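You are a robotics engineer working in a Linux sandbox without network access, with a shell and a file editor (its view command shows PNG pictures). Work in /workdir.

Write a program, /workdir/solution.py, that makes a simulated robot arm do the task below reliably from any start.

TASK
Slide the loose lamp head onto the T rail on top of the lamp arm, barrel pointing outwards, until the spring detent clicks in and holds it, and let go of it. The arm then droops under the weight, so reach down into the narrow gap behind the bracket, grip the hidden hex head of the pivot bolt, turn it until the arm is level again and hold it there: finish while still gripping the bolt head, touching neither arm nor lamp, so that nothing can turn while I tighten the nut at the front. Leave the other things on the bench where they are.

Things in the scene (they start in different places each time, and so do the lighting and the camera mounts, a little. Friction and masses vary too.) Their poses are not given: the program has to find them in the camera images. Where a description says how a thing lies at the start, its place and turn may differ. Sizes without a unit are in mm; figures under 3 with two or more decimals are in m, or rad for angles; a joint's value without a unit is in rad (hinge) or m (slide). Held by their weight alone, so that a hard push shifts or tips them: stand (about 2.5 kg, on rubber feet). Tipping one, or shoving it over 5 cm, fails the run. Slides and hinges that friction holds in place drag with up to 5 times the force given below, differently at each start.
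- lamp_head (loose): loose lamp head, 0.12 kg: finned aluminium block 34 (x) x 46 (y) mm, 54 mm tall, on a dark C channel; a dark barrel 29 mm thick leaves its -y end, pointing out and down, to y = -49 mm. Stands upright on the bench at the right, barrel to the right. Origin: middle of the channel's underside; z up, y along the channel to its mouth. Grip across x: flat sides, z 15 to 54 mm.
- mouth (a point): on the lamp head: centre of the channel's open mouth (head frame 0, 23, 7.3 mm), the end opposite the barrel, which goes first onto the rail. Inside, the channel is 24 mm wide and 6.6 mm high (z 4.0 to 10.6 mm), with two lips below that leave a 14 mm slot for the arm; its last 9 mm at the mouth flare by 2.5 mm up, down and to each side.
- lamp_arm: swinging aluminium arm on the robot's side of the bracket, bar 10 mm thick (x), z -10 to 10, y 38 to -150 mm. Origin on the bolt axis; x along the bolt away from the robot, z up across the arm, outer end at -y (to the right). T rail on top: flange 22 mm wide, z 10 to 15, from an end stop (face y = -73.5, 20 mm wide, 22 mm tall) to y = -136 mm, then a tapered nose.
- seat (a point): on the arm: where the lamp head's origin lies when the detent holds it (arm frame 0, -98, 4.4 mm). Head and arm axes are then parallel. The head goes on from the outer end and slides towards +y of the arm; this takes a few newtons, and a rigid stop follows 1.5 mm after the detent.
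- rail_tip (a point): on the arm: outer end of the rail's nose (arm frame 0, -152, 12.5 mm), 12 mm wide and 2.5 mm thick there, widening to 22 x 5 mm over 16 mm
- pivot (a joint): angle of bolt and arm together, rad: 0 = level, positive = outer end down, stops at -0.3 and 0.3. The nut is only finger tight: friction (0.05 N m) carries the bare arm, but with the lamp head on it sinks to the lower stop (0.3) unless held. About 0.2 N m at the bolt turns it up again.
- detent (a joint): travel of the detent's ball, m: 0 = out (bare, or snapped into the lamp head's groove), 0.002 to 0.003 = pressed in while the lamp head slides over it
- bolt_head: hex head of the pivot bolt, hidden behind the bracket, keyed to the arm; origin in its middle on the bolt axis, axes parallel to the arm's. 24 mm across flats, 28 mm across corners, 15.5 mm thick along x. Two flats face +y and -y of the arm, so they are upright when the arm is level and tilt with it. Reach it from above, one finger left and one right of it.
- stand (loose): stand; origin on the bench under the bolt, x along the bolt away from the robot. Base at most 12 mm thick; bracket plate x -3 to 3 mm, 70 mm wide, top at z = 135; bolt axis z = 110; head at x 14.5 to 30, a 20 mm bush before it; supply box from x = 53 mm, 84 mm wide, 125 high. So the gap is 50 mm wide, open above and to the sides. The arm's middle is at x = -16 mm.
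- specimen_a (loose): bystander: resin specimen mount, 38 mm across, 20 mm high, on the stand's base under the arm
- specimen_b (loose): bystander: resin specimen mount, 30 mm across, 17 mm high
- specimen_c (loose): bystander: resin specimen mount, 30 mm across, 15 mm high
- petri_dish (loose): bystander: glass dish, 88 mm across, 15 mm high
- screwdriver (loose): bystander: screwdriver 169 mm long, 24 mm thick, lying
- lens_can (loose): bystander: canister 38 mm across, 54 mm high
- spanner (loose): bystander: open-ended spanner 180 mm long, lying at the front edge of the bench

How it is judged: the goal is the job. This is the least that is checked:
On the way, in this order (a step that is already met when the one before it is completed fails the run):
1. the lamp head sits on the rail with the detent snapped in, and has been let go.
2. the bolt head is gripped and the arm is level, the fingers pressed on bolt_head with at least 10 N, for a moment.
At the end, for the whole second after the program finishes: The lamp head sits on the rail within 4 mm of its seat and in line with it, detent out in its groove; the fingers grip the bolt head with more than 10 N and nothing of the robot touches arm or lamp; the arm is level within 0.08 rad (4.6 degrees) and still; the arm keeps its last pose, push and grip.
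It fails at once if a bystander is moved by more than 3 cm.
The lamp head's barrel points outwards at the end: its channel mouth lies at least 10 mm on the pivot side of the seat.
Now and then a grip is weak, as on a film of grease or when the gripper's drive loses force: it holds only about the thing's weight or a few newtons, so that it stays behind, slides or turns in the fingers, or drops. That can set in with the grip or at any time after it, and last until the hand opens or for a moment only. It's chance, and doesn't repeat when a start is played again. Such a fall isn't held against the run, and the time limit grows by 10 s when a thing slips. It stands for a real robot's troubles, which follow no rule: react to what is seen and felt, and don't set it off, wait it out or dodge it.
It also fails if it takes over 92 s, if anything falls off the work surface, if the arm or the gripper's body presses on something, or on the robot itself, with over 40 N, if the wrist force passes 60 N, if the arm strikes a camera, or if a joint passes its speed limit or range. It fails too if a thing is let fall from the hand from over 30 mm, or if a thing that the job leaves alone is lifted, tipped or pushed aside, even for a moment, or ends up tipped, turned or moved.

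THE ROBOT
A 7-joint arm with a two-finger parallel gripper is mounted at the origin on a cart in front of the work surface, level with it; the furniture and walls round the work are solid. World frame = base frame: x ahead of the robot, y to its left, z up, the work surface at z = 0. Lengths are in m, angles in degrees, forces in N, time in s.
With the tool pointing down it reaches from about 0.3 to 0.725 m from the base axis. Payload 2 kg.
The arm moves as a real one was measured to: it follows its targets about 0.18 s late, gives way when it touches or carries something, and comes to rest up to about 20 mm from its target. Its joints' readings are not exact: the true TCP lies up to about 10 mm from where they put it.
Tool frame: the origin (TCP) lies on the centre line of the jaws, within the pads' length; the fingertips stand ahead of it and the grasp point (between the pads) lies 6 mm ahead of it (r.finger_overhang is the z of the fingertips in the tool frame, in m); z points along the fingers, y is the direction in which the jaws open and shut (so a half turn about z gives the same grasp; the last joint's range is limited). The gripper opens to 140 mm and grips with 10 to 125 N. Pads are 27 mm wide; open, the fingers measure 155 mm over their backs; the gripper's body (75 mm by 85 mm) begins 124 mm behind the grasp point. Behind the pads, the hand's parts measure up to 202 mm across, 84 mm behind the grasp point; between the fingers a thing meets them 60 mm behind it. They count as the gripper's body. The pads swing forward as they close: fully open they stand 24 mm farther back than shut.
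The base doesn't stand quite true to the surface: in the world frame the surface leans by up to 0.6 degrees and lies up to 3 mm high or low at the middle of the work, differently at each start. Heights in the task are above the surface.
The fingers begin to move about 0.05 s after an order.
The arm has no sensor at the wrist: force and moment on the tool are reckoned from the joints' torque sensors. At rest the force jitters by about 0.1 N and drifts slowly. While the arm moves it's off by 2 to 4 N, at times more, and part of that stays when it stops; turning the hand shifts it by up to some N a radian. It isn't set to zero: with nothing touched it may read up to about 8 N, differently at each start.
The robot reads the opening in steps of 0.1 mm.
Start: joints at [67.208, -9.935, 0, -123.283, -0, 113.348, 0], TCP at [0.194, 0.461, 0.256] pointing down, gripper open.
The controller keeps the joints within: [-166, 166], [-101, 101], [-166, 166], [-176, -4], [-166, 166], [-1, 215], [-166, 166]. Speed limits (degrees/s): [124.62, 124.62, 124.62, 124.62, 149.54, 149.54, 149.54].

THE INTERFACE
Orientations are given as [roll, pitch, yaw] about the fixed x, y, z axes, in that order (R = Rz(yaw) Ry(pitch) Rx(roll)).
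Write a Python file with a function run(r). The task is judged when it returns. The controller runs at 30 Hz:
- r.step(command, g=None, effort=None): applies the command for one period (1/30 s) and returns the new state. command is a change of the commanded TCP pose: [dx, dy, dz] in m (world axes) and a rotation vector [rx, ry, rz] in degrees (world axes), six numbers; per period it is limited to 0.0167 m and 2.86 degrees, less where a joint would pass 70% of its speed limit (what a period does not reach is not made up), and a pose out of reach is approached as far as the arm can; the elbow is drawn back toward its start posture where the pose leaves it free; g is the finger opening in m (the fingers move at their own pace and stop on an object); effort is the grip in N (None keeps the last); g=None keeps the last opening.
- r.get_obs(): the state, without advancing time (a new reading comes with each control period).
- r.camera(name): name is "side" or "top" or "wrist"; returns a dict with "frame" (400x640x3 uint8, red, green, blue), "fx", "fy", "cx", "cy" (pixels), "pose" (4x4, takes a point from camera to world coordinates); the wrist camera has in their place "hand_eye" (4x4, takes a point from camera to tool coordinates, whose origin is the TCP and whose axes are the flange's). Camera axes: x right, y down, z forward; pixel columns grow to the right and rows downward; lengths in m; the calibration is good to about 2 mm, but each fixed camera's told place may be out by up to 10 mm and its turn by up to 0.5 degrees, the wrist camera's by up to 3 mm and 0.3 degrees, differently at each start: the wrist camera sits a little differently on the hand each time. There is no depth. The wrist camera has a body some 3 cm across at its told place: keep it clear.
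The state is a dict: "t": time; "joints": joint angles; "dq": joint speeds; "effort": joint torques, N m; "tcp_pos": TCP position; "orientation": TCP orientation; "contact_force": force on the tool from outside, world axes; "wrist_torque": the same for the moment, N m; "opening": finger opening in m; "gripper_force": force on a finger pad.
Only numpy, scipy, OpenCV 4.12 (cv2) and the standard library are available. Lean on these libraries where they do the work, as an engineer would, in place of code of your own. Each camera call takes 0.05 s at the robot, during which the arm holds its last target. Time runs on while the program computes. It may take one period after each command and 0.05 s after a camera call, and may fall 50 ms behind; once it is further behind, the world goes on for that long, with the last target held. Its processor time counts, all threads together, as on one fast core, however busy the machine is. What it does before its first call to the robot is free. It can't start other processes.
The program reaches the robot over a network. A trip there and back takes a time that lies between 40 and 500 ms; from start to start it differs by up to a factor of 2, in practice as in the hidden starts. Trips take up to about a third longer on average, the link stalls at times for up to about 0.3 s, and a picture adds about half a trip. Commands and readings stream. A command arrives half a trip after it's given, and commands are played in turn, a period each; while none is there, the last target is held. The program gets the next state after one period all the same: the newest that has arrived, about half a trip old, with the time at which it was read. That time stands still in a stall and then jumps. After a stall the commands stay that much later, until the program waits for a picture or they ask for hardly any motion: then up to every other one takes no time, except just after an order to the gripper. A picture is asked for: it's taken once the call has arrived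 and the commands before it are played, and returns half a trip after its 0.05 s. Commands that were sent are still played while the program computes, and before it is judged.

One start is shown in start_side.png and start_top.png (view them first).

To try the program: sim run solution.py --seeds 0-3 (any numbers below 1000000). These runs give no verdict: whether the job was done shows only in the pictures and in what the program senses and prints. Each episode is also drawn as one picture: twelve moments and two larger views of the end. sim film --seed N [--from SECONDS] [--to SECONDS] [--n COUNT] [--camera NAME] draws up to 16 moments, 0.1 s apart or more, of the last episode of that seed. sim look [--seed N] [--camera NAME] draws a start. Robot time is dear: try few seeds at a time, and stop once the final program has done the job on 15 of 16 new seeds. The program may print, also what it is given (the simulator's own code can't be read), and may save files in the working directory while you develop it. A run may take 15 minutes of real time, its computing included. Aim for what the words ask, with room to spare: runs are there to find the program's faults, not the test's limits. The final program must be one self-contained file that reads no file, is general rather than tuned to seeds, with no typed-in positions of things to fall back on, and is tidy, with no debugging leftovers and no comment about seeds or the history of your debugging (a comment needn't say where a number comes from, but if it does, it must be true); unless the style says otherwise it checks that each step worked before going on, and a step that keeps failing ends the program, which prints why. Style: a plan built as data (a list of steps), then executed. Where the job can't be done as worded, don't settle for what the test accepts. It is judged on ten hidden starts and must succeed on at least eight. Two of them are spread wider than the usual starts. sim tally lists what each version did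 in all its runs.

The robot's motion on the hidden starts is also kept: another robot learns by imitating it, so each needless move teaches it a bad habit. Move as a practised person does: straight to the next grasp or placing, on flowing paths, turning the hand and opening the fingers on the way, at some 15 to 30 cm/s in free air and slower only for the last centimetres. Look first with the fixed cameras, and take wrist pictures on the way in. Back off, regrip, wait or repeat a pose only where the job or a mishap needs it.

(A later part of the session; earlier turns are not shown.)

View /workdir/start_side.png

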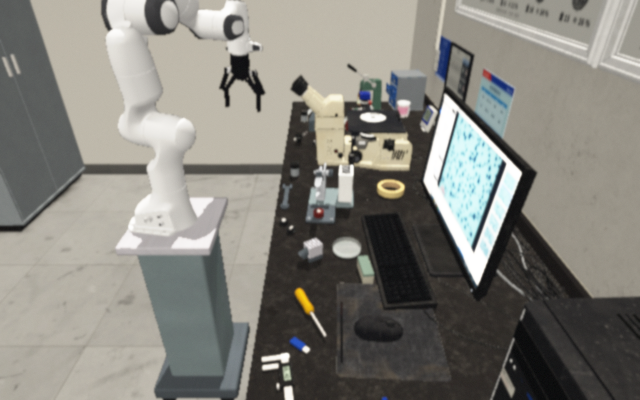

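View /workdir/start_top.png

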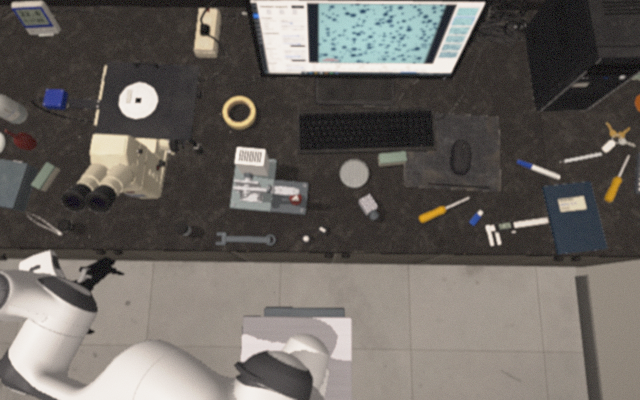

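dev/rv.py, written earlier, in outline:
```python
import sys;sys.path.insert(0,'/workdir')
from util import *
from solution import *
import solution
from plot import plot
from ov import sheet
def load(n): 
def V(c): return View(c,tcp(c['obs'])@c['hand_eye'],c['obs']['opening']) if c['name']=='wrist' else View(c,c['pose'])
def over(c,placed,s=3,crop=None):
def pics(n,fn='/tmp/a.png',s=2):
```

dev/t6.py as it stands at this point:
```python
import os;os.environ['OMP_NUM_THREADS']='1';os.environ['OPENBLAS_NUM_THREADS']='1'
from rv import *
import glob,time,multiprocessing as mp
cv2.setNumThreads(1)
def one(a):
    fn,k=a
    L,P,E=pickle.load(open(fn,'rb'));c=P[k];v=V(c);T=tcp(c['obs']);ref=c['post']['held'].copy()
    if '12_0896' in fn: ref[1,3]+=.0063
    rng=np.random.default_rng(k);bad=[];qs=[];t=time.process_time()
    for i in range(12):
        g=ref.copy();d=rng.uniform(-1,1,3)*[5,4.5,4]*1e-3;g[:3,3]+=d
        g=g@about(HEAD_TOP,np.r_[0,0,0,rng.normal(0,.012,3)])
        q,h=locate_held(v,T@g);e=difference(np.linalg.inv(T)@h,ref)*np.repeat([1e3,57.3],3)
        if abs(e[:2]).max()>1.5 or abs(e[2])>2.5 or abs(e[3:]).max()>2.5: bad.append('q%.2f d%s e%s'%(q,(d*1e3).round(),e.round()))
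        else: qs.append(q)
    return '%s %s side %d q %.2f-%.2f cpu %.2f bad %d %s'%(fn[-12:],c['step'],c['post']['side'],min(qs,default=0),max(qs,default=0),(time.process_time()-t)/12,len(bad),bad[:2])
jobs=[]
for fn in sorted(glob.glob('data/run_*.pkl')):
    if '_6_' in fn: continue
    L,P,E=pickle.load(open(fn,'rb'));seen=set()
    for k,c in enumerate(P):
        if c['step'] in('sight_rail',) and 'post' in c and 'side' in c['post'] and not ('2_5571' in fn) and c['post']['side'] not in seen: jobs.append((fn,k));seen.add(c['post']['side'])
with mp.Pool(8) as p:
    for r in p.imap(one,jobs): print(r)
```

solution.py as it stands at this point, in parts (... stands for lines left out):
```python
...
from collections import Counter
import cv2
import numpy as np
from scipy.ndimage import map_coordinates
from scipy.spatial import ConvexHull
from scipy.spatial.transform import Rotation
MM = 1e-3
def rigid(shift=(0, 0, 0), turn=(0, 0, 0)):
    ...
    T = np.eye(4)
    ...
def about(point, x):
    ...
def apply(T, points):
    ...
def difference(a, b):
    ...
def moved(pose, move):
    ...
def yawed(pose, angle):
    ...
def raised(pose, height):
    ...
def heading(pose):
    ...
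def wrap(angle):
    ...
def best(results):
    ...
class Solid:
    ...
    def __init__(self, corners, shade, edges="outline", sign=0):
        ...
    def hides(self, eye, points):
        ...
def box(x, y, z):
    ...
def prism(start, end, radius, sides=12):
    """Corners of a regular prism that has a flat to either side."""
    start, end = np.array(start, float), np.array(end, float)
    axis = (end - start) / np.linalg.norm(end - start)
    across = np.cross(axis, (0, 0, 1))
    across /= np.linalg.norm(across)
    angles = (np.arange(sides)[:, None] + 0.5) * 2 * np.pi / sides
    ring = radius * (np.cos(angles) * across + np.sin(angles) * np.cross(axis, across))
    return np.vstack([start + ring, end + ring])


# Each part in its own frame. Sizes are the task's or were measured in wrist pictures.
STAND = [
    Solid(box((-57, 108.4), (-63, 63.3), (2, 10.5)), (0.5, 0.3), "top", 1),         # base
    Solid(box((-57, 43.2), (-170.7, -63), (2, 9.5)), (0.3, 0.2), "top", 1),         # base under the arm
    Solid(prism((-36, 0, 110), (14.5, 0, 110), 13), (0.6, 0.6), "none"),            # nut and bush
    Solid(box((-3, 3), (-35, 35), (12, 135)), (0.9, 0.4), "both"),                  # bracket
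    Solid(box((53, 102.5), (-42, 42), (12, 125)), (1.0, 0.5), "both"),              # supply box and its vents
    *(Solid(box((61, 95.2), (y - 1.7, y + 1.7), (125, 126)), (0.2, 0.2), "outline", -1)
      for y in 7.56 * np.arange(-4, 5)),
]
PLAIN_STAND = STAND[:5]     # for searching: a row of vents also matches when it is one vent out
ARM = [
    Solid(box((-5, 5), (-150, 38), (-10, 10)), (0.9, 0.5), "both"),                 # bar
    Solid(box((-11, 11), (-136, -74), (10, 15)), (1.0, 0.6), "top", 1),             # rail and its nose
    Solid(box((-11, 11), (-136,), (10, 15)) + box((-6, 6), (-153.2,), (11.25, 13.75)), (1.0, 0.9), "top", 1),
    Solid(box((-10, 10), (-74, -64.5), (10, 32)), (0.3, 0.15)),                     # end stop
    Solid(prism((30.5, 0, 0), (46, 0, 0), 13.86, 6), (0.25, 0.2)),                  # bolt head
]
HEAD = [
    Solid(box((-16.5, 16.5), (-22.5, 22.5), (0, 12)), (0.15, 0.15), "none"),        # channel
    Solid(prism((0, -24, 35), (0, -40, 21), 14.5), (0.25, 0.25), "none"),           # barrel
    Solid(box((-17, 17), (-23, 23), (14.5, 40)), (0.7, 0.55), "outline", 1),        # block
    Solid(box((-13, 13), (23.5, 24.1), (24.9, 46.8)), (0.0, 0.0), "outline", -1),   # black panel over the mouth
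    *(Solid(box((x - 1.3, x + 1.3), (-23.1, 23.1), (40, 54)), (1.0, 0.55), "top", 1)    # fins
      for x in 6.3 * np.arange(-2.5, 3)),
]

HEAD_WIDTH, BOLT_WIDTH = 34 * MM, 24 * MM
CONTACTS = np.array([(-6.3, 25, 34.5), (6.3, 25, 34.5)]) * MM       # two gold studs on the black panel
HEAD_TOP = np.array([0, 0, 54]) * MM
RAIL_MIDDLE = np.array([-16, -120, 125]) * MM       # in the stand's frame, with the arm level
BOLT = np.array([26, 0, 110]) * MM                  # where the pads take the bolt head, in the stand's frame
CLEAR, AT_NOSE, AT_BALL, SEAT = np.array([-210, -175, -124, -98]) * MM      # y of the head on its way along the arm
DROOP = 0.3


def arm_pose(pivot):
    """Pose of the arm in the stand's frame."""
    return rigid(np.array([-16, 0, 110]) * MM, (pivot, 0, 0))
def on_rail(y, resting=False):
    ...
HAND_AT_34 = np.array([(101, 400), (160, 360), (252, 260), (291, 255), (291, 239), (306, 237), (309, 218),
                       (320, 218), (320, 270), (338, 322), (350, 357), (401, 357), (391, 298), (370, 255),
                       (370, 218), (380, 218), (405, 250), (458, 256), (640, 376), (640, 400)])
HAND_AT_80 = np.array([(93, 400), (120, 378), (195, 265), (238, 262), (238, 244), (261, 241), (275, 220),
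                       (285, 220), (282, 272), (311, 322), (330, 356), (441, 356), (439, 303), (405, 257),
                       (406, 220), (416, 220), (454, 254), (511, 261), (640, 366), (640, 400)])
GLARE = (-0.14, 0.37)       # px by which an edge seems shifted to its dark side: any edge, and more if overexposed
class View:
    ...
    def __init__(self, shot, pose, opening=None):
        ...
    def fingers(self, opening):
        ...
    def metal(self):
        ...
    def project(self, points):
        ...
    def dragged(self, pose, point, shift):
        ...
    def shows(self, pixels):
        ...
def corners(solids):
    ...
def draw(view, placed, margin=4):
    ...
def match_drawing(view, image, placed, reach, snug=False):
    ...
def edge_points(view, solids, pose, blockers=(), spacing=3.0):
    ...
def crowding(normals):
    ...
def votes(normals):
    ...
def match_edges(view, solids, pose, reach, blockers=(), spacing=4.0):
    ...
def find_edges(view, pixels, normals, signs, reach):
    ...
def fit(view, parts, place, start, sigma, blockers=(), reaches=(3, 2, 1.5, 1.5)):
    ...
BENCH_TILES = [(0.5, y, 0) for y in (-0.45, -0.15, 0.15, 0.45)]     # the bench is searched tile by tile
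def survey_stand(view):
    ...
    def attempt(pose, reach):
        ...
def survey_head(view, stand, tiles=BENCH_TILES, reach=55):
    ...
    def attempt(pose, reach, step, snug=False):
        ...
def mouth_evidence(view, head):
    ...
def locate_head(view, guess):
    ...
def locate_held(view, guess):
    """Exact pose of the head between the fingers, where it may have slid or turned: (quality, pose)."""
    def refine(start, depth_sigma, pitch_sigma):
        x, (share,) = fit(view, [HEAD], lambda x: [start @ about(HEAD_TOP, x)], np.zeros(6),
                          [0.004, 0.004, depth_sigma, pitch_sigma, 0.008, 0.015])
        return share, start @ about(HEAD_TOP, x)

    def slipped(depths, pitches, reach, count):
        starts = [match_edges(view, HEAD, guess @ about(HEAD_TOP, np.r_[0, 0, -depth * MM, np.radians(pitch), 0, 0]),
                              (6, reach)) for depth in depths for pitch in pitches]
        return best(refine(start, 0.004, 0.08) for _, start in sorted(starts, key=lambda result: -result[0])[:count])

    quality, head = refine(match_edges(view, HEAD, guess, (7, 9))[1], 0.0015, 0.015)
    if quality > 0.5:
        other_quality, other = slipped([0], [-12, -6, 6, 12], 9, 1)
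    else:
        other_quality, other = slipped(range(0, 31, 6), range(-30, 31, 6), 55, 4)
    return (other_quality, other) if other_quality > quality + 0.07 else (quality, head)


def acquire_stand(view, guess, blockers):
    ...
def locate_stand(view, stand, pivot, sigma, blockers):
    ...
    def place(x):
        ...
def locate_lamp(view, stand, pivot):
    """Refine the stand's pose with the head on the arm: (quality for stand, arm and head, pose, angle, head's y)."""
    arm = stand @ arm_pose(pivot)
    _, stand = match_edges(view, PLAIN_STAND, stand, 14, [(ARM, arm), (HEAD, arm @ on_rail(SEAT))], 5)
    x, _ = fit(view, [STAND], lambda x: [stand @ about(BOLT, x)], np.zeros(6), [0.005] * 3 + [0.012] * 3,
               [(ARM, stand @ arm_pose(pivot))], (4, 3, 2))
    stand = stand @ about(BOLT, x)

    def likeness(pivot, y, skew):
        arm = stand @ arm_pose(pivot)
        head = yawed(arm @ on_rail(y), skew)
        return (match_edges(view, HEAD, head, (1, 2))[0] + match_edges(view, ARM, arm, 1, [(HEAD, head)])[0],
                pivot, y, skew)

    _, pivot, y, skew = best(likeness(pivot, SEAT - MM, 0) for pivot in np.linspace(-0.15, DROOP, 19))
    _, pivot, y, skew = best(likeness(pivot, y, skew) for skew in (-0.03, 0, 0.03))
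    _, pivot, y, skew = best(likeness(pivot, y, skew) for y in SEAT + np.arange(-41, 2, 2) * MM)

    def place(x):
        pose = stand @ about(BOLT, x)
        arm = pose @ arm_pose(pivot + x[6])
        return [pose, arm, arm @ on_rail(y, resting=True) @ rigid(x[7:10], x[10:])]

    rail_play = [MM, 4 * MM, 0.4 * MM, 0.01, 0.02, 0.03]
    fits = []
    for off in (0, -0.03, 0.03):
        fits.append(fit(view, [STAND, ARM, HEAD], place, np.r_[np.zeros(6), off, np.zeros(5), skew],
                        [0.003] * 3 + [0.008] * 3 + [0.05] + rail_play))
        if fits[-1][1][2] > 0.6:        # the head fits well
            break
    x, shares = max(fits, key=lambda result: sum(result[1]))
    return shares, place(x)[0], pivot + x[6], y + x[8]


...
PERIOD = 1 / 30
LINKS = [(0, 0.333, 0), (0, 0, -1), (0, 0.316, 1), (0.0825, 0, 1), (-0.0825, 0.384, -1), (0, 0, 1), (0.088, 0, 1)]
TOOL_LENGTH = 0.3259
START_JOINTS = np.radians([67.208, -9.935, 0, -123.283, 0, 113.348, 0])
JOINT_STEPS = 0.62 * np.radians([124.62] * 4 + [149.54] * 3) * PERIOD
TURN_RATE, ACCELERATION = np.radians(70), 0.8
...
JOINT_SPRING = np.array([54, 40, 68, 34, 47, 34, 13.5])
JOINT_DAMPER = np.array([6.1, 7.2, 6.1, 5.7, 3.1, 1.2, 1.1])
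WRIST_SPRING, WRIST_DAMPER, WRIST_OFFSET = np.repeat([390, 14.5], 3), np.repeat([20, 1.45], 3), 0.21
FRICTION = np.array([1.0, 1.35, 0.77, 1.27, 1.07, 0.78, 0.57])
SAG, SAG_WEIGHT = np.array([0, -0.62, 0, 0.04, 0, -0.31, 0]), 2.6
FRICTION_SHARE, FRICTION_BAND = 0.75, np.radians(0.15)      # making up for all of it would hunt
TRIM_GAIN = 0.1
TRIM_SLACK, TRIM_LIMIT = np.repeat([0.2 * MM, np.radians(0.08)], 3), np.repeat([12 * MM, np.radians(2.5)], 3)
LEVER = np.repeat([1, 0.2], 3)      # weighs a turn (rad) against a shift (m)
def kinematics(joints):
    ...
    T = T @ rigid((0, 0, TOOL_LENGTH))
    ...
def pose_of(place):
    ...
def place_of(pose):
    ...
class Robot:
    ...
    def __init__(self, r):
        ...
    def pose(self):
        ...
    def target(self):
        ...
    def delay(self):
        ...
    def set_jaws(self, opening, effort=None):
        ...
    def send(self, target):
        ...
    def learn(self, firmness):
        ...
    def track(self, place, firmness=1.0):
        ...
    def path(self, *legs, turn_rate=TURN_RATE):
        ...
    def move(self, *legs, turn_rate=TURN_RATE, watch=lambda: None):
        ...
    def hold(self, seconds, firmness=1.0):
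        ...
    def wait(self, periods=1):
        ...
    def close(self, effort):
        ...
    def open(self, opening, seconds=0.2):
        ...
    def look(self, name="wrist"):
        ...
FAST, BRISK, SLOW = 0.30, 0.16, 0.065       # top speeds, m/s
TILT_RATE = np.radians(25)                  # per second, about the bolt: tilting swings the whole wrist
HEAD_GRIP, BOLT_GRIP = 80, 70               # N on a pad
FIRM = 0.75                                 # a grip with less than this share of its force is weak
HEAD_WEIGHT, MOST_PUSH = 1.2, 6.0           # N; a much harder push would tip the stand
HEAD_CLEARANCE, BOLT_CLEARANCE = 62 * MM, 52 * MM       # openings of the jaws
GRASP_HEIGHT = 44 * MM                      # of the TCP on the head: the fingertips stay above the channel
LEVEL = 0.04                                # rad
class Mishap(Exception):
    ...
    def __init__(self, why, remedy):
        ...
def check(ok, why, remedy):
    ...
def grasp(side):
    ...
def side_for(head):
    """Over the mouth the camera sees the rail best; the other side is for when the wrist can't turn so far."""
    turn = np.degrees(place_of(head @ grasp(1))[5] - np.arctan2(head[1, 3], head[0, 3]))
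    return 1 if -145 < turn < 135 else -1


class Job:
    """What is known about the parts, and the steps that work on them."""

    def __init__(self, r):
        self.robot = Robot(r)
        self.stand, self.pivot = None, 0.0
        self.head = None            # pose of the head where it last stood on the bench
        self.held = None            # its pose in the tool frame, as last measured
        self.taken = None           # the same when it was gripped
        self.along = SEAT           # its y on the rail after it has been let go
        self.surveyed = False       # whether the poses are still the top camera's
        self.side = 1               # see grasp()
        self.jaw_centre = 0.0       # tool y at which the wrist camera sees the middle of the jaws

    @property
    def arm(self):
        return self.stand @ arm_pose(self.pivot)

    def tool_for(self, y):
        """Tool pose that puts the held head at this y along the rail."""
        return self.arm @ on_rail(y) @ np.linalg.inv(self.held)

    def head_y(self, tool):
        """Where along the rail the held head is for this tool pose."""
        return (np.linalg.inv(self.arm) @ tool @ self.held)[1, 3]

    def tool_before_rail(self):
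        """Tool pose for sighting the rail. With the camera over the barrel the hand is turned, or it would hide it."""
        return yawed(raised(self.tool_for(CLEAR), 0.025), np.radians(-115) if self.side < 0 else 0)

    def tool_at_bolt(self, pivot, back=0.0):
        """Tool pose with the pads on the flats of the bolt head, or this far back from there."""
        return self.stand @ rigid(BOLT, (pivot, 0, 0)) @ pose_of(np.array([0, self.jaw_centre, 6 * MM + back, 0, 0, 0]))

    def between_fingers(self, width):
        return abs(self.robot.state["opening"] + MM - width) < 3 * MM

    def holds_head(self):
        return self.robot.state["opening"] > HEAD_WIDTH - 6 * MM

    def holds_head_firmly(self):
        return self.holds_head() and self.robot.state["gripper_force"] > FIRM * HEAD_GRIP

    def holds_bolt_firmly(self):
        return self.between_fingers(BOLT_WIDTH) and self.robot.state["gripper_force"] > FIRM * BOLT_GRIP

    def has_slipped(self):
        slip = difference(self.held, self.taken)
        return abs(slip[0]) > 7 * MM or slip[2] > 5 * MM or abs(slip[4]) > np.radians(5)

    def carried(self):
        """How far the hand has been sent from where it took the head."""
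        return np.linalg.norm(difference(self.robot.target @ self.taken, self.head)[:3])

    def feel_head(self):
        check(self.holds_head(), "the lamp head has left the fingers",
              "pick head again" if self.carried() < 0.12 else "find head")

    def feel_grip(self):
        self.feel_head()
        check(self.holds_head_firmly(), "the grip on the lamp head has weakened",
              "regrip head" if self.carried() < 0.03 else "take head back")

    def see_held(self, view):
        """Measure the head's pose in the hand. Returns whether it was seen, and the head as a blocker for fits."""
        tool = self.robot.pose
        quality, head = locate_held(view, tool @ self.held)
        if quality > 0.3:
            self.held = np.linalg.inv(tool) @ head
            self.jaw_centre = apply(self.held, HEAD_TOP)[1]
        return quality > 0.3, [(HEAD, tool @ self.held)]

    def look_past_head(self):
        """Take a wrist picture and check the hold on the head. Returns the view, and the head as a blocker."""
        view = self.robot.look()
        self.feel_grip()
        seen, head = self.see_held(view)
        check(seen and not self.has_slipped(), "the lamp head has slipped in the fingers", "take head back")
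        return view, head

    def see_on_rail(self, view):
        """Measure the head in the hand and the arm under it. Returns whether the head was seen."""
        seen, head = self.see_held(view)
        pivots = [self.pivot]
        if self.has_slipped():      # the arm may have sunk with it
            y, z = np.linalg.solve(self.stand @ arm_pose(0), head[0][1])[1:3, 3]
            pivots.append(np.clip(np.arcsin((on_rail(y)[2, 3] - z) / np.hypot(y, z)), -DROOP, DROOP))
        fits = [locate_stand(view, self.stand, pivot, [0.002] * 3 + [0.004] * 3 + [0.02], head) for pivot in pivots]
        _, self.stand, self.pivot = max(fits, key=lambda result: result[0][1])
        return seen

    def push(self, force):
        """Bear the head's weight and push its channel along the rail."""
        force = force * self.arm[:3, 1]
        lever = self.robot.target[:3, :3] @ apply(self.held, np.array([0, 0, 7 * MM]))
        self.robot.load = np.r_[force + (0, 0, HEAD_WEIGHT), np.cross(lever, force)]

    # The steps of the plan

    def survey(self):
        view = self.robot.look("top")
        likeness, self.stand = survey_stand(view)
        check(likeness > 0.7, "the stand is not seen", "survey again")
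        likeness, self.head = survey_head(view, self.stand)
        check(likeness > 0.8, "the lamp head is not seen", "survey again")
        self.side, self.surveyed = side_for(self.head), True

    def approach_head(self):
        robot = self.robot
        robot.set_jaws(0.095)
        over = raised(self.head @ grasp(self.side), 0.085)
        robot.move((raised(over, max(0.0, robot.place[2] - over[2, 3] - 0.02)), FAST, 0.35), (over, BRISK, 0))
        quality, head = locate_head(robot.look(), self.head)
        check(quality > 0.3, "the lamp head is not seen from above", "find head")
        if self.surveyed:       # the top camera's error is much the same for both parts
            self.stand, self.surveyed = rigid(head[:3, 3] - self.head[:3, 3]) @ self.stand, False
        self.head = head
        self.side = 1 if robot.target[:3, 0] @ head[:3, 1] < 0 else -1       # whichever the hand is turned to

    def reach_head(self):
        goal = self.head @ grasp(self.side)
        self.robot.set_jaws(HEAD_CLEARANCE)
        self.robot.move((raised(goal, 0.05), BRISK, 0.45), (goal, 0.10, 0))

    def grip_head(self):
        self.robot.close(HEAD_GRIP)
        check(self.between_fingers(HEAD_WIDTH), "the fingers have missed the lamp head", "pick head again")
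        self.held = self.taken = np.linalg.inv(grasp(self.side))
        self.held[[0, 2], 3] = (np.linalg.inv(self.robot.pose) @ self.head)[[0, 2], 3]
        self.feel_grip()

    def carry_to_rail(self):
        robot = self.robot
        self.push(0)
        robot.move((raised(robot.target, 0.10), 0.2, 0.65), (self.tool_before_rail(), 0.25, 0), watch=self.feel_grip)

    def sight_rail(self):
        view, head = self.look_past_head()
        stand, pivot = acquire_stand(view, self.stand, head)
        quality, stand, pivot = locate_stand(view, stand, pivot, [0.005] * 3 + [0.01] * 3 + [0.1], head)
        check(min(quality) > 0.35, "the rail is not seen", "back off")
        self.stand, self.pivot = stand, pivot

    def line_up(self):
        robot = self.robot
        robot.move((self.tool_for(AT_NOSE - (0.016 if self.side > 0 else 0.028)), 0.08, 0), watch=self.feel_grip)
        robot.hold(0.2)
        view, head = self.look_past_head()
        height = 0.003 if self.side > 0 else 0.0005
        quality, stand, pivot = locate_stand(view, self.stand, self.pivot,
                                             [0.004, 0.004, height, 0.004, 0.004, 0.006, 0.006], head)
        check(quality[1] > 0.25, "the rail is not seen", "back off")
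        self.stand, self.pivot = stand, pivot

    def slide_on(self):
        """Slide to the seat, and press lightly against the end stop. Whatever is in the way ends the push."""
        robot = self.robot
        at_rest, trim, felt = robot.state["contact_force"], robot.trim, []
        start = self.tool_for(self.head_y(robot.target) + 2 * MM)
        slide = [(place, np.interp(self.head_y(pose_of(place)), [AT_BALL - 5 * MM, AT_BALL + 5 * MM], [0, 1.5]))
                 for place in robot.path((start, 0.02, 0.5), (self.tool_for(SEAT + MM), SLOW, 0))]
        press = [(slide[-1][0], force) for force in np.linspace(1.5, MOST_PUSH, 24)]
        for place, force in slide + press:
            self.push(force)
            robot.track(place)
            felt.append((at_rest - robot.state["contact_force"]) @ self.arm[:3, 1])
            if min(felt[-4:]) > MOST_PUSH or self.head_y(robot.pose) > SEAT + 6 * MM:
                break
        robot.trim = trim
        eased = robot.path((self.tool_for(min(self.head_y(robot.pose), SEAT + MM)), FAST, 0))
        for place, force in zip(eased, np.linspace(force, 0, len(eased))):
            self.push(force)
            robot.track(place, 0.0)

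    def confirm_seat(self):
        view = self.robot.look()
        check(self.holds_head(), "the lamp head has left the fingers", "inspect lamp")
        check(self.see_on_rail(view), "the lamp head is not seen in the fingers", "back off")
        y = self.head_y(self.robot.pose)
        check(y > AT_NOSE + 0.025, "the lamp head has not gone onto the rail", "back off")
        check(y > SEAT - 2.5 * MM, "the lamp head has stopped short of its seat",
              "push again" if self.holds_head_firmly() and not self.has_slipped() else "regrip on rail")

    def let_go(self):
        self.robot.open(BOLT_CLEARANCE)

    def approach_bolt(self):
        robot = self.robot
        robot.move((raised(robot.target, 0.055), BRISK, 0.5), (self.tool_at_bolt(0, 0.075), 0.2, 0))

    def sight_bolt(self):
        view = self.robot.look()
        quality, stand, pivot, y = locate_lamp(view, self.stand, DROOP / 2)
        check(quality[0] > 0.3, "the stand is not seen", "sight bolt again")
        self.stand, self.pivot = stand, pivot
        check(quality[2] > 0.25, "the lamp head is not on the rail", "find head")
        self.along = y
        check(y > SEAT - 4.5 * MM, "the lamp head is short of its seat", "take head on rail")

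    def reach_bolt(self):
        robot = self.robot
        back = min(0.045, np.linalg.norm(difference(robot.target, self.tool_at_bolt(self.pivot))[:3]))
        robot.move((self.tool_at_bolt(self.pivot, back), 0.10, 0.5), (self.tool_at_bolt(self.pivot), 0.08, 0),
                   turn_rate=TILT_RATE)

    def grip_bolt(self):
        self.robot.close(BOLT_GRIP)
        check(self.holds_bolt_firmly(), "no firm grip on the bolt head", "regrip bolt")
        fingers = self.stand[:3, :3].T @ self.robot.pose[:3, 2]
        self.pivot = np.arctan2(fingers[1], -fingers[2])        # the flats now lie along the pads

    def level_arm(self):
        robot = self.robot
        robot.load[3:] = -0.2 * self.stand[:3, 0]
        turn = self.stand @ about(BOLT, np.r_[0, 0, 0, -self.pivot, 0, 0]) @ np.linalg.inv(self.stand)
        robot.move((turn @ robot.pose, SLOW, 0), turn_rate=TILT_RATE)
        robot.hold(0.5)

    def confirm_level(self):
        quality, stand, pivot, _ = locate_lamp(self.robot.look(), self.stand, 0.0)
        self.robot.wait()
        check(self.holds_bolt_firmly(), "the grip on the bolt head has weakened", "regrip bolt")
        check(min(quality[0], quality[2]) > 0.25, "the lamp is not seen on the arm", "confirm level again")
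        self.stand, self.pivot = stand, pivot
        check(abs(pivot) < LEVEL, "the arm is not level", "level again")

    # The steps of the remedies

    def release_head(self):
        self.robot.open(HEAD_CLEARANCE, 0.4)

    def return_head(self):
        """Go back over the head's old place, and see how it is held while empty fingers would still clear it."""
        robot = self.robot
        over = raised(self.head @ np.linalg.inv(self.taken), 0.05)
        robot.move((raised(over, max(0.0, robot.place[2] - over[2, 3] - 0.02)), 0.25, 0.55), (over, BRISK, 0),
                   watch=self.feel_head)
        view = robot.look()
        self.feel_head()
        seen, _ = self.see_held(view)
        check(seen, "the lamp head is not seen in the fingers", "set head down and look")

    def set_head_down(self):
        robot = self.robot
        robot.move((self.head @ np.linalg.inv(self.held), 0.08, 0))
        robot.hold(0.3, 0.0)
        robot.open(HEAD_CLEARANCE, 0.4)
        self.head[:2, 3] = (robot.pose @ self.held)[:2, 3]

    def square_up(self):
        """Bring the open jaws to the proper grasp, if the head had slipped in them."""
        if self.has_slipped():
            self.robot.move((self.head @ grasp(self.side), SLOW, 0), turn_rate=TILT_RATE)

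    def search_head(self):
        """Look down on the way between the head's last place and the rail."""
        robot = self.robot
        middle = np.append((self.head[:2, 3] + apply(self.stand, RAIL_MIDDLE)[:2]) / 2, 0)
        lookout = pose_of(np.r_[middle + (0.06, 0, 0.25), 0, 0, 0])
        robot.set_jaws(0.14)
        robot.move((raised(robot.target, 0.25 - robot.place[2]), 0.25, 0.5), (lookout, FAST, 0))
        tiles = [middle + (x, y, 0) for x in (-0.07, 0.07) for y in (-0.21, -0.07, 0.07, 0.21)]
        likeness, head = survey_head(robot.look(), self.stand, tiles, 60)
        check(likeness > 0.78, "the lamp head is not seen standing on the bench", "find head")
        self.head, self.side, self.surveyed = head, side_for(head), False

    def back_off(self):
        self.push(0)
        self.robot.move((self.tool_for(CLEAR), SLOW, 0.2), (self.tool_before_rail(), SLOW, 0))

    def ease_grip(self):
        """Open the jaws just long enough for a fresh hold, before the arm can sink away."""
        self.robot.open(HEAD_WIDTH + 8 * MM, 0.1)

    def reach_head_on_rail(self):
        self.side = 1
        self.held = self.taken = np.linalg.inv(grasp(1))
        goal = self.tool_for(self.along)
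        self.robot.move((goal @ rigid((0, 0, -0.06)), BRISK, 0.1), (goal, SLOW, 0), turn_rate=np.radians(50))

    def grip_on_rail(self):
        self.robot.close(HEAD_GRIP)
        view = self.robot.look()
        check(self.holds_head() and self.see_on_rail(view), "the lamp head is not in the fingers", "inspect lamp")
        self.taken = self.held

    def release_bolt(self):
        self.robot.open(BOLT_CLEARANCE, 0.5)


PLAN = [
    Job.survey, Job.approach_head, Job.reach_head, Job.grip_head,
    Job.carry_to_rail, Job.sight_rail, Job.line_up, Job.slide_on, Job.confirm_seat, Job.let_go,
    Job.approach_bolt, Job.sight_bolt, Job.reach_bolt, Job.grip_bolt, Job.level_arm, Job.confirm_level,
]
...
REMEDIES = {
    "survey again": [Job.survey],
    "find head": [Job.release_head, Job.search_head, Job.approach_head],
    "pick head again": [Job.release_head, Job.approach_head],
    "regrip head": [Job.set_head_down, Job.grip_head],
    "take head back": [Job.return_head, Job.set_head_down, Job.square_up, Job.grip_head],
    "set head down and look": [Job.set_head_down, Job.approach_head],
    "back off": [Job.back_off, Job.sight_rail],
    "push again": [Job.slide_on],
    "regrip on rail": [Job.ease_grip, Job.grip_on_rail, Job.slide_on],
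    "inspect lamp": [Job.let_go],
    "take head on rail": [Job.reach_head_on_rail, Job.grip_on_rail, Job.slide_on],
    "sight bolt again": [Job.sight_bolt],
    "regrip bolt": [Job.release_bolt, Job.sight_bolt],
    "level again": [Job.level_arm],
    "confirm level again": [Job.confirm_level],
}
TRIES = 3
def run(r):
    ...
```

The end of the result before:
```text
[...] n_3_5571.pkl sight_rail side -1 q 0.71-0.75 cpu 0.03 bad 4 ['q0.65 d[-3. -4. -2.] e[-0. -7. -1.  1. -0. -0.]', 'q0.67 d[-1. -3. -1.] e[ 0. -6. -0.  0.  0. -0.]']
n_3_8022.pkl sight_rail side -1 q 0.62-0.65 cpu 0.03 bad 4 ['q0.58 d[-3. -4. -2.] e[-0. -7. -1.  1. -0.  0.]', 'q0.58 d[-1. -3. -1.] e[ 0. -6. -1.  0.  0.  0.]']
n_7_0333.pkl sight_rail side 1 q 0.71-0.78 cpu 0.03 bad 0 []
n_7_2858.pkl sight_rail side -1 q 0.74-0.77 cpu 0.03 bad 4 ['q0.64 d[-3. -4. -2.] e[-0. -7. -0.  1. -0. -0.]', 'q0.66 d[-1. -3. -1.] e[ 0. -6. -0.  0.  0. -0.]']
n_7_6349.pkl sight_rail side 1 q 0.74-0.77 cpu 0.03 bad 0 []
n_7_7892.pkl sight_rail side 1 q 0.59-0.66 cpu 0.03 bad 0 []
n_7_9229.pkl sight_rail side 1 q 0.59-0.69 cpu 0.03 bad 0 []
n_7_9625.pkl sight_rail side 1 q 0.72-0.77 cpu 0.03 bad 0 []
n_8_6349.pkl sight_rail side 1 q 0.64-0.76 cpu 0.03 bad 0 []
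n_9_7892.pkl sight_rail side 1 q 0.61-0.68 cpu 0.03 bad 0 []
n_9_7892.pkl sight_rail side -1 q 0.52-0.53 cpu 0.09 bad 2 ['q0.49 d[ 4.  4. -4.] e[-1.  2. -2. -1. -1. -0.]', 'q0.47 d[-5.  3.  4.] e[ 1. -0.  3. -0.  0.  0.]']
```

```bash
cd /workdir/dev && cat > t7.py <<'E'
from rv import *
import glob
np.set_printoptions(precision=2,suppress=True,linewidth=200)
for fn in sorted(glob.glob('data/run_*.pkl')):
    if '_6_' in fn or '2_5571' in fn: continue
    L,P,E=pickle.load(open(fn,'rb'));seen=set()
    for k,c in enumerate(P):
        if c['step'] in('sight_rail','line_up','confirm_seat','grip_on_rail') and 'post' in c and 'side' in c['post'] and c['obs']['opening']>.02:
            if (c['step'],c['post']['side']) in seen: continue
            seen.add((c['step'],c['post']['side']))
            v=V(c);T=tcp(c['obs']);ref=c['post']['held'].copy()
            if '12_0896' in fn: ref[1,3]+=.0063
            r=[]
            for s in (-1,0,1):
                st=T@ref@rigid((s*.0063,0,0))
                x,(q,)=fit(v,[HEAD],lambda x:[st@about(HEAD_TOP,x)],np.zeros(6),[.004,.004,.0015,.015,.008,.015]);p=st@about(HEAD_TOP,x)
                r.append((q,match_drawing(v,v.grey,[(HEAD,p)],1)[0],match_drawing(v,v.grey,[(HEAD,p)],1,True)[0]))
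            r=np.array(r);m=r[1]-np.maximum(r[0],r[2])
            print(fn[-12:],'%-13s'%c['step'],'%2d'%c['post']['side'],'y %.1f'%(ref[1,3]*1e3),r[1],'margin',m,'<<<' if min(m)<.04 else '')
E
python3 t7.py
```

```text
_10_9229.pkl sight_rail     1 y 0.6 [0.6  0.74 0.74] margin [0.09 0.19 0.22] 
_10_9229.pkl line_up        1 y 1.0 [0.62 0.74 0.76] margin [0.1  0.17 0.22] 
_10_9229.pkl confirm_seat   1 y 1.1 [0.57 0.71 0.71] margin [0.06 0.2  0.22] 
_10_9229.pkl grip_on_rail   1 y 1.2 [0.71 0.67 0.67] margin [0.06 0.16 0.19] 
_10_9229.pkl sight_rail    -1 y 0.5 [0.85 0.8  0.78] margin [0.03 0.2  0.21] <<<
_10_9229.pkl line_up       -1 y 0.5 [0.77 0.8  0.77] margin [0.05 0.22 0.23] 
_10_9229.pkl confirm_seat  -1 y 0.6 [0.72 0.67 0.66] margin [0.07 0.2  0.23] 
_11_2858.pkl sight_rail    -1 y -0.5 [0.77 0.73 0.75] margin [0.07 0.18 0.2 ] 
_11_2858.pkl line_up       -1 y -0.6 [0.81 0.8  0.77] margin [0.05 0.21 0.22] 
_11_2858.pkl confirm_seat  -1 y -0.7 [0.76 0.71 0.69] margin [0.02 0.2  0.22] <<<
_11_2858.pkl grip_on_rail   1 y -0.5 [0.69 0.56 0.55] margin [0.07 0.22 0.24] 
_11_2858.pkl confirm_seat   1 y -0.5 [0.7  0.65 0.64] margin [0.1  0.18 0.2 ] 
_12_0896.pkl sight_rail    -1 y 2.0 [0.68 0.8  0.79] margin [0.07 0.24 0.25] 
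_12_0896.pkl line_up       -1 y 1.9 [0.66 0.8  0.77] margin [0.05 0.28 0.3 ] 
_12_0896.pkl confirm_seat  -1 y 1.9 [0.68 0.81 0.78] margin [0.08 0.29 0.3 ] 
_12_6967.pkl sight_rail     1 y 1.4 [0.78 0.71 0.74] margin [0.12 0.19 0.2 ] 
_12_6967.pkl line_up        1 y 1.5 [0.78 0.68 0.73] margin [0.1  0.18 0.2 ] 
_12_6967.pkl confirm_seat   1 y 1.6 [0.71 0.78 0.77] margin [0.08 0.22 0.23] 
_12_7802.pkl sight_rail     1 y 0.4 [0.7  0.83 0.81] margin [0.08 0.22 0.24] 
_12_7802.pkl line_up        1 y 0.6 [0.73 0.83 0.81] margin [0.08 0.21 0.23] 
_12_7802.pkl confirm_seat   1 y 0.6 [0.62 0.64 0.71] margin [0.03 0.22 0.27] <<<
n_2_0818.pkl sight_rail     1 y 0.7 [0.64 0.83 0.81] margin [0.11 0.23 0.25] 
n_2_0818.pkl line_up        1 y 0.8 [0.63 0.82 0.81] margin [0.1  0.22 0.25] 
n_2_0818.pkl confirm_seat   1 y 0.8 [0.53 0.79 0.78] margin [0.09 0.3  0.32] 
n_2_1810.pkl sight_rail     1 y 0.1 [0.65 0.84 0.82] margin [0.1  0.23 0.24] 
n_2_1810.pkl line_up        1 y 0.1 [0.64 0.84 0.82] margin [0.12 0.24 0.25] 
n_2_1810.pkl confirm_seat   1 y 0.1 [0.61 0.78 0.76] margin [0.07 0.22 0.23] 
n_2_5836.pkl sight_rail     1 y 3.3 [0.77 0.67 0.69] margin [0.11 0.23 0.24] 
n_2_5836.pkl line_up        1 y 3.5 [0.74 0.69 0.72] margin [0.11 0.21 0.23] 
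n_2_5836.pkl confirm_seat   1 y 3.5 [0.67 0.77 0.76] margin [0.08 0.22 0.23] 
n_3_3181.pkl sight_rail     1 y 0.2 [0.72 0.8  0.77] margin [0.13 0.21 0.24] 
n_3_3181.pkl line_up        1 y 0.5 [0.71 0.63 0.68] margin [0.12 0.18 0.21] 
n_3_3181.pkl confirm_seat   1 y 0.8 [0.6  0.77 0.75] margin [0.08 0.19 0.21] 
n_3_4241.pkl sight_rail    -1 y -0.7 [0.7  0.76 0.75] margin [0.06 0.21 0.22] 
n_3_4241.pkl line_up       -1 y -0.8 [0.6  0.77 0.72] margin [0.07 0.22 0.24] 
n_3_4241.pkl confirm_seat  -1 y -0.8 [0.57 0.66 0.64] margin [0.06 0.2  0.21] 
n_3_5571.pkl sight_rail    -1 y 0.9 [0.75 0.66 0.68] margin [0.02 0.21 0.24] <<<
n_3_5571.pkl line_up       -1 y 1.0 [0.63 0.79 0.76] margin [0.07 0.23 0.25] 
n_3_5571.pkl confirm_seat  -1 y 1.2 [0.7  0.68 0.67] margin [0.05 0.2  0.22] 
n_3_8022.pkl sight_rail    -1 y -1.6 [0.64 0.57 0.58] margin [0.06 0.15 0.16] 
n_3_8022.pkl line_up       -1 y -1.6 [0.78 0.7  0.66] margin [0.06 0.21 0.21] 
n_3_8022.pkl confirm_seat  -1 y -1.6 [0.74 0.47 0.48] margin [0.03 0.17 0.19] <<<
n_7_0333.pkl sight_rail     1 y 1.1 [0.77 0.77 0.75] margin [0.06 0.19 0.22] 
n_7_0333.pkl line_up        1 y 1.4 [0.77 0.65 0.69] margin [0.07 0.2  0.23] 
n_7_0333.pkl confirm_seat   1 y 1.3 [0.67 0.69 0.68] margin [0.06 0.18 0.19] 
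n_7_2858.pkl sight_rail    -1 y -0.5 [0.77 0.73 0.75] margin [0.06 0.19 0.21] 
n_7_2858.pkl line_up       -1 y -0.6 [0.8  0.8  0.77] margin [0.05 0.21 0.22] 
n_7_2858.pkl confirm_seat  -1 y -0.8 [0.72 0.59 0.59] margin [0.02 0.19 0.2 ] <<<
n_7_6349.pkl sight_rail     1 y 1.1 [0.76 0.69 0.72] margin [0.1  0.15 0.19] 
n_7_6349.pkl line_up        1 y 1.2 [0.72 0.74 0.74] margin [0.06 0.19 0.22] 
n_7_6349.pkl confirm_seat   1 y 1.2 [0.7  0.67 0.66] margin [0.06 0.19 0.21] 
n_7_7892.pkl sight_rail     1 y 1.5 [0.65 0.83 0.8 ] margin [0.11 0.25 0.27] 
n_7_7892.pkl line_up        1 y 1.8 [0.65 0.78 0.77] margin [0.1  0.25 0.27] 
n_7_7892.pkl confirm_seat   1 y 1.7 [0.54 0.75 0.74] margin [0.07 0.21 0.25] 
n_7_9229.pkl sight_rail     1 y 0.6 [0.67 0.74 0.74] margin [0.13 0.18 0.21] 
n_7_9229.pkl line_up        1 y 1.0 [0.67 0.74 0.76] margin [0.11 0.17 0.22] 
n_7_9229.pkl confirm_seat   1 y 1.1 [0.62 0.73 0.72] margin [0.07 0.2  0.22] 
n_7_9625.pkl sight_rail     1 y -1.7 [0.76 0.76 0.74] margin [0.11 0.2  0.22] 
n_7_9625.pkl line_up        1 y -1.4 [0.78 0.74 0.74] margin [0.11 0.21 0.22] 
n_7_9625.pkl confirm_seat   1 y -1.5 [0.64 0.37 0.47] margin [0.09 0.18 0.24] 
n_8_6349.pkl sight_rail     1 y 1.1 [0.73 0.71 0.74] margin [0.06 0.17 0.2 ] 
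n_8_6349.pkl line_up        1 y 1.1 [0.68 0.75 0.76] margin [0.07 0.19 0.22] 
n_8_6349.pkl confirm_seat   1 y 1.4 [0.74 0.65 0.64] margin [0.08 0.23 0.25] 
n_9_7892.pkl sight_rail     1 y 1.7 [0.68 0.83 0.8 ] margin [0.11 0.25 0.27] 
n_9_7892.pkl line_up        1 y 1.9 [0.68 0.78 0.78] margin [0.11 0.24 0.27] 
n_9_7892.pkl sight_rail    -1 y 1.8 [0.53 0.83 0.8 ] margin [0.07 0.18 0.2 ] 
n_9_7892.pkl line_up       -1 y 1.7 [0.6  0.79 0.76] margin [0.07 0.23 0.25] 
n_9_7892.pkl confirm_seat  -1 y 1.8 [0.54 0.66 0.64] margin [0.04 0.19 0.21]
```

```bash
cd /workdir && python3 - <<'E'
exec(open('dev/ed.py').read())
rep('''    return (other_quality, other) if other_quality > quality + 0.07 else (quality, head)
''','''    if other_quality > quality + 0.07:
        quality, head = other_quality, other
    # The edges also fit when they are one fin out; the whole shape does not.
    _, fins = best((match_drawing(view, view.grey, [(HEAD, head @ rigid((fins * FIN_PITCH * MM, 0, 0)))], 1)[0], fins)
                   for fins in (-1, 0, 1))
    return refine(head @ rigid((fins * FIN_PITCH * MM, 0, 0)), 0.0015, 0.015) if fins else (quality, head)
''')
rep("      for x in 6.3 * np.arange(-2.5, 3)),","      for x in FIN_PITCH * np.arange(-2.5, 3)),")
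rep("HEAD = [\n","FIN_PITCH = 6.3\nHEAD = [\n")
between("    fits = []\n","    x, shares = max(fits",'''    fits = [fit(view, [STAND, ARM, HEAD], place, np.r_[np.zeros(6), off, np.zeros(5), skew],
                [0.003] * 3 + [0.008] * 3 + [0.05] + rail_play) for off in (-0.03, 0, 0.03)]
''')
rep("CLEAR, AT_NOSE, AT_BALL, SEAT = np.array([-210, -175, -124, -98]) * MM      # y of the head on its way along the arm",
"CLEAR, AT_NOSE, ENTERED, AT_BALL, SEAT = np.array([-210, -175, -158, -124, -98]) * MM   # y of the head on the arm")
rep('''    def slide_on(self):''','''    def enter_rail(self):
        """Ease the channel over the nose, so short a way that a miss cannot shove the stand."""
        robot = self.robot
        robot.move((self.tool_for(self.head_y(robot.target) + 2 * MM), 0.02, 0.5), (self.tool_for(ENTERED), 0.05, 0))
        for _ in range(robot.delay + 12):
            robot.track(robot.place, 0.0)
            if self.head_y(robot.pose) > ENTERED - 8 * MM:
                return
        raise Mishap("the lamp head has butted against the rail", "back off")

    def slide_on(self):''')
rep('''        start = self.tool_for(self.head_y(robot.target) + 2 * MM)
''','')
rep("robot.path((start, 0.02, 0.5), (self.tool_for(SEAT + MM), SLOW, 0))]","robot.path((self.tool_for(SEAT + MM), SLOW, 0))]")
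rep("Job.line_up, Job.slide_on,","Job.line_up, Job.enter_rail, Job.slide_on,")
rep('''        fingers = self.stand[:3, :3].T @ self.robot.pose[:3, 2]
        self.pivot = np.arctan2(fingers[1], -fingers[2])        # the flats now lie along the pads
''','')
rep('''Returns whether the head was seen."""''','''Returns whether both were seen."""''')
rep('''        _, self.stand, self.pivot = max(fits, key=lambda result: result[0][1])
        return seen
''','''        quality, self.stand, self.pivot = max(fits, key=lambda result: result[0][1])
        return seen and quality[0] > 0.3
''')
rep('"the lamp head is not seen in the fingers", "back off"','"the lamp head or the stand is not where it should be", "back off"')
save()
E
awk 'length>120{print FILENAME": "FNR": "length}' solution.py; cd dev; python3 t6.py; cat > t8.py <<'E'
import os;os.environ['OMP_NUM_THREADS']='1';os.environ['OPENBLAS_NUM_THREADS']='1'
from rv import *
import glob,time,multiprocessing as mp
cv2.setNumThreads(1)
def one(a):
    fn,k=a
    L,P,E=pickle.load(open(fn,'rb'));c=P[k];v=V(c);rng=np.random.default_rng(k);o=[];t=time.process_time()
    for i in range(6):
        g=c['pre']['stand']@about(BOLT,np.r_[rng.normal(0,.0015,3),rng.normal(0,.005,3)])
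        q,st,pv,y=locate_lamp(v,g,0. if 'level' in c['step'] else .15);o.append((pv,y*1e3,q[2]))
    o=np.array(o);f=st[:3,:3].T@tcp(c['obs'])[:3,2]
    return '%s %-13s hand %.3f open %.1f pv %.3f..%.3f y %.1f..%.1f q %.2f cpu %.2f'%(fn[-12:],c['step'],np.arctan2(f[1],-f[2]),c['obs']['opening']*1e3,o[:,0].min(),o[:,0].max(),o[:,1].min(),o[:,1].max(),o[:,2].min(),(time.process_time()-t)/6)
jobs=[]
for fn in sorted(glob.glob('data/run_*.pkl')):
    L,P,E=pickle.load(open(fn,'rb'))
    jobs+=[(fn,k) for k,c in enumerate(P) if c['step'] in('confirm_level','sight_bolt')]
with mp.Pool(4) as p:
    for r in p.imap(one,jobs): print(r)
E
python3 t8.py
```

```text
_10_9229.pkl sight_rail side 1 q 0.59-0.64 cpu 0.04 bad 0 []
_10_9229.pkl sight_rail side -1 q 0.75-0.86 cpu 0.04 bad 0 []
_11_2858.pkl sight_rail side -1 q 0.74-0.77 cpu 0.04 bad 0 []
_12_0896.pkl sight_rail side -1 q 0.62-0.68 cpu 0.03 bad 0 []
_12_6967.pkl sight_rail side 1 q 0.74-0.79 cpu 0.04 bad 0 []
_12_7802.pkl sight_rail side 1 q 0.61-0.72 cpu 0.03 bad 0 []
n_2_0818.pkl sight_rail side 1 q 0.63-0.66 cpu 0.04 bad 0 []
n_2_1810.pkl sight_rail side 1 q 0.62-0.70 cpu 0.04 bad 0 []
n_2_5836.pkl sight_rail side 1 q 0.74-0.78 cpu 0.04 bad 0 []
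n_3_3181.pkl sight_rail side 1 q 0.69-0.74 cpu 0.03 bad 0 []
n_3_4241.pkl sight_rail side -1 q 0.66-0.70 cpu 0.04 bad 0 []
n_3_5571.pkl sight_rail side -1 q 0.71-0.76 cpu 0.04 bad 0 []
n_3_8022.pkl sight_rail side -1 q 0.62-0.65 cpu 0.04 bad 0 []
n_7_0333.pkl sight_rail side 1 q 0.71-0.78 cpu 0.03 bad 0 []
n_7_2858.pkl sight_rail side -1 q 0.74-0.77 cpu 0.03 bad 0 []
n_7_6349.pkl sight_rail side 1 q 0.74-0.77 cpu 0.04 bad 0 []
n_7_7892.pkl sight_rail side 1 q 0.59-0.66 cpu 0.04 bad 0 []
n_7_9229.pkl sight_rail side 1 q 0.59-0.69 cpu 0.03 bad 0 []
n_7_9625.pkl sight_rail side 1 q 0.72-0.77 cpu 0.03 bad 0 []
n_8_6349.pkl sight_rail side 1 q 0.64-0.76 cpu 0.03 bad 0 []
n_9_7892.pkl sight_rail side 1 q 0.61-0.68 cpu 0.03 bad 0 []
n_9_7892.pkl sight_rail side -1 q 0.52-0.53 cpu 0.10 bad 2 ['q0.49 d[ 4.  4. -4.] e[-1.  2. -2. -1. -1. -0.]', 'q0.47 d[-5.  3.  4.] e[ 1. -0.  3. -0.  0.  0.]']
_10_9229.pkl sight_bolt    hand -0.009 open 52.0 pv 0.299..0.299 y -143.0..-143.0 q 0.15 cpu 0.24
_10_9229.pkl sight_bolt    hand 0.002 open 52.0 pv 0.255..0.255 y -99.5..-99.5 q 0.57 cpu 0.24
_10_9229.pkl confirm_level hand -0.000 open 21.1 pv 0.020..0.020 y -100.5..-100.5 q 0.68 cpu 0.34
_11_2858.pkl sight_bolt    hand -0.007 open 52.0 pv -0.047..-0.047 y -111.1..-111.1 q 0.80 cpu 0.27
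_11_2858.pkl sight_bolt    hand -0.008 open 52.0 pv -0.037..-0.037 y -97.8..-97.8 q 0.87 cpu 0.26
_11_2858.pkl confirm_level hand -0.004 open 21.4 pv -0.015..-0.015 y -98.5..-98.5 q 0.84 cpu 0.33
_12_0896.pkl sight_bolt    hand -0.005 open 52.0 pv 0.019..0.020 y -98.2..-98.2 q 0.72 cpu 0.27
_12_0896.pkl confirm_level hand 0.001 open 21.2 pv -0.004..-0.004 y -99.0..-99.0 q 0.72 cpu 0.36
_12_6967.pkl sight_bolt    hand -0.002 open 52.0 pv 0.213..0.213 y -99.4..-99.4 q 0.59 cpu 0.26
_12_6967.pkl confirm_level hand -0.003 open 21.4 pv 0.054..0.055 y -99.9..-99.7 q 0.66 cpu 0.35
_12_6967.pkl confirm_level hand -0.057 open 21.4 pv 0.002..0.002 y -100.3..-100.3 q 0.66 cpu 0.32
_12_7802.pkl sight_bolt    hand -0.006 open 52.0 pv 0.006..0.006 y -98.0..-98.0 q 0.71 cpu 0.29
_12_7802.pkl confirm_level hand 0.001 open 22.2 pv 0.122..0.122 y -100.4..-100.4 q 0.74 cpu 0.32
_12_7802.pkl confirm_level hand -0.126 open 22.2 pv -0.003..-0.003 y -100.0..-100.0 q 0.66 cpu 0.32
n_2_0818.pkl sight_bolt    hand 0.298 open 52.0 pv 0.283..0.283 y -100.0..-100.0 q 0.68 cpu 0.28
n_2_0818.pkl confirm_level hand -0.004 open 21.2 pv 0.000..0.000 y -99.9..-99.9 q 0.68 cpu 0.35
n_2_1810.pkl sight_bolt    hand 0.303 open 52.0 pv 0.121..0.121 y -99.8..-99.8 q 0.63 cpu 0.28
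n_2_1810.pkl confirm_level hand 0.004 open 21.4 pv 0.017..0.017 y -99.6..-99.6 q 0.78 cpu 0.33
n_2_5836.pkl sight_bolt    hand 0.300 open 52.0 pv 0.286..0.286 y -99.9..-99.9 q 0.81 cpu 0.28
n_2_5836.pkl confirm_level hand -0.001 open 21.2 pv -0.012..-0.009 y -100.3..-100.0 q 0.76 cpu 0.34
n_3_3181.pkl sight_bolt    hand 0.300 open 52.0 pv 0.193..0.197 y -100.1..-99.9 q 0.73 cpu 0.27
n_3_3181.pkl confirm_level hand 0.004 open 21.4 pv -0.002..-0.002 y -100.8..-100.8 q 0.81 cpu 0.32
n_3_4241.pkl sight_bolt    hand 0.295 open 52.0 pv 0.281..0.281 y -99.9..-99.8 q 0.71 cpu 0.27
n_3_4241.pkl confirm_level hand 0.016 open 21.1 pv 0.019..0.019 y -99.9..-99.9 q 0.72 cpu 0.31
n_3_5571.pkl sight_bolt    hand 0.295 open 52.0 pv -0.060..-0.060 y -98.4..-98.4 q 0.78 cpu 0.29
n_3_8022.pkl sight_bolt    hand 0.298 open 52.0 pv 0.039..0.039 y -98.0..-98.0 q 0.60 cpu 0.28
n_3_8022.pkl confirm_level hand 0.005 open 21.4 pv 0.009..0.009 y -98.6..-98.6 q 0.84 cpu 0.34
n_7_0333.pkl sight_bolt    hand -0.003 open 52.0 pv 0.029..0.029 y -98.0..-98.0 q 0.68 cpu 0.26
n_7_0333.pkl confirm_level hand 0.004 open 21.5 pv 0.010..0.010 y -98.9..-98.9 q 0.71 cpu 0.34
n_7_2858.pkl sight_bolt    hand 0.001 open 52.0 pv -0.061..-0.060 y -97.8..-97.8 q 0.85 cpu 0.28
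n_7_2858.pkl confirm_level hand -0.003 open 21.4 pv -0.013..-0.013 y -98.4..-98.4 q 0.84 cpu 0.35
n_7_6349.pkl sight_bolt    hand -0.004 open 52.0 pv 0.277..0.277 y -99.8..-99.8 q 0.75 cpu 0.25
n_7_6349.pkl confirm_level hand 0.002 open 21.2 pv 0.003..0.003 y -100.5..-100.5 q 0.76 cpu 0.34
n_7_7892.pkl sight_bolt    hand -0.002 open 52.0 pv 0.276..0.276 y -99.5..-99.5 q 0.72 cpu 0.27
n_7_7892.pkl confirm_level hand -0.003 open 21.1 pv 0.009..0.009 y -100.1..-100.1 q 0.74 cpu 0.34
n_7_9229.pkl sight_bolt    hand -0.000 open 52.0 pv 0.259..0.259 y -99.5..-99.5 q 0.62 cpu 0.26
n_7_9229.pkl confirm_level hand -0.001 open 21.1 pv 0.017..0.020 y -100.3..-100.2 q 0.69 cpu 0.34
n_7_9625.pkl sight_bolt    hand -0.003 open 52.0 pv 0.264..0.265 y -99.6..-99.6 q 0.67 cpu 0.26
n_7_9625.pkl confirm_level hand -0.000 open 21.2 pv 0.014..0.050 y -100.5..-97.7 q 0.51 cpu 0.32
n_7_9625.pkl confirm_level hand -0.052 open 21.2 pv -0.034..-0.019 y -100.0..-99.1 q 0.62 cpu 0.32
n_8_6349.pkl sight_bolt    hand -0.001 open 52.0 pv 0.269..0.270 y -99.9..-99.9 q 0.78 cpu 0.25
n_8_6349.pkl confirm_level hand 0.000 open 21.1 pv 0.006..0.006 y -100.5..-100.5 q 0.75 cpu 0.32
n_8_6349.pkl sight_bolt    hand -0.003 open 52.0 pv 0.239..0.239 y -100.5..-100.5 q 0.79 cpu 0.29
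n_8_6349.pkl confirm_level hand -0.004 open 20.4 pv 0.016..0.016 y -100.5..-100.5 q 0.74 cpu 0.30
n_9_7892.pkl sight_bolt    hand 0.004 open 52.0 pv 0.306..0.307 y -138.2..-137.4 q 0.07 cpu 0.24
n_9_7892.pkl sight_bolt    hand -0.001 open 52.0 pv 0.262..0.262 y -99.2..-99.2 q 0.66 cpu 0.24
n_9_7892.pkl confirm_level hand -0.002 open 21.1 pv 0.014..0.014 y -100.2..-100.2 q 0.76 cpu 0.32
n_9_7892.pkl sight_bolt    hand -0.005 open 52.0 pv 0.272..0.272 y -100.0..-100.0 q 0.73 cpu 0.31
n_9_7892.pkl confirm_level hand -0.001 open 20.8 pv 0.006..0.006 y -100.1..-100.1 q 0.74 cpu 0.31
```

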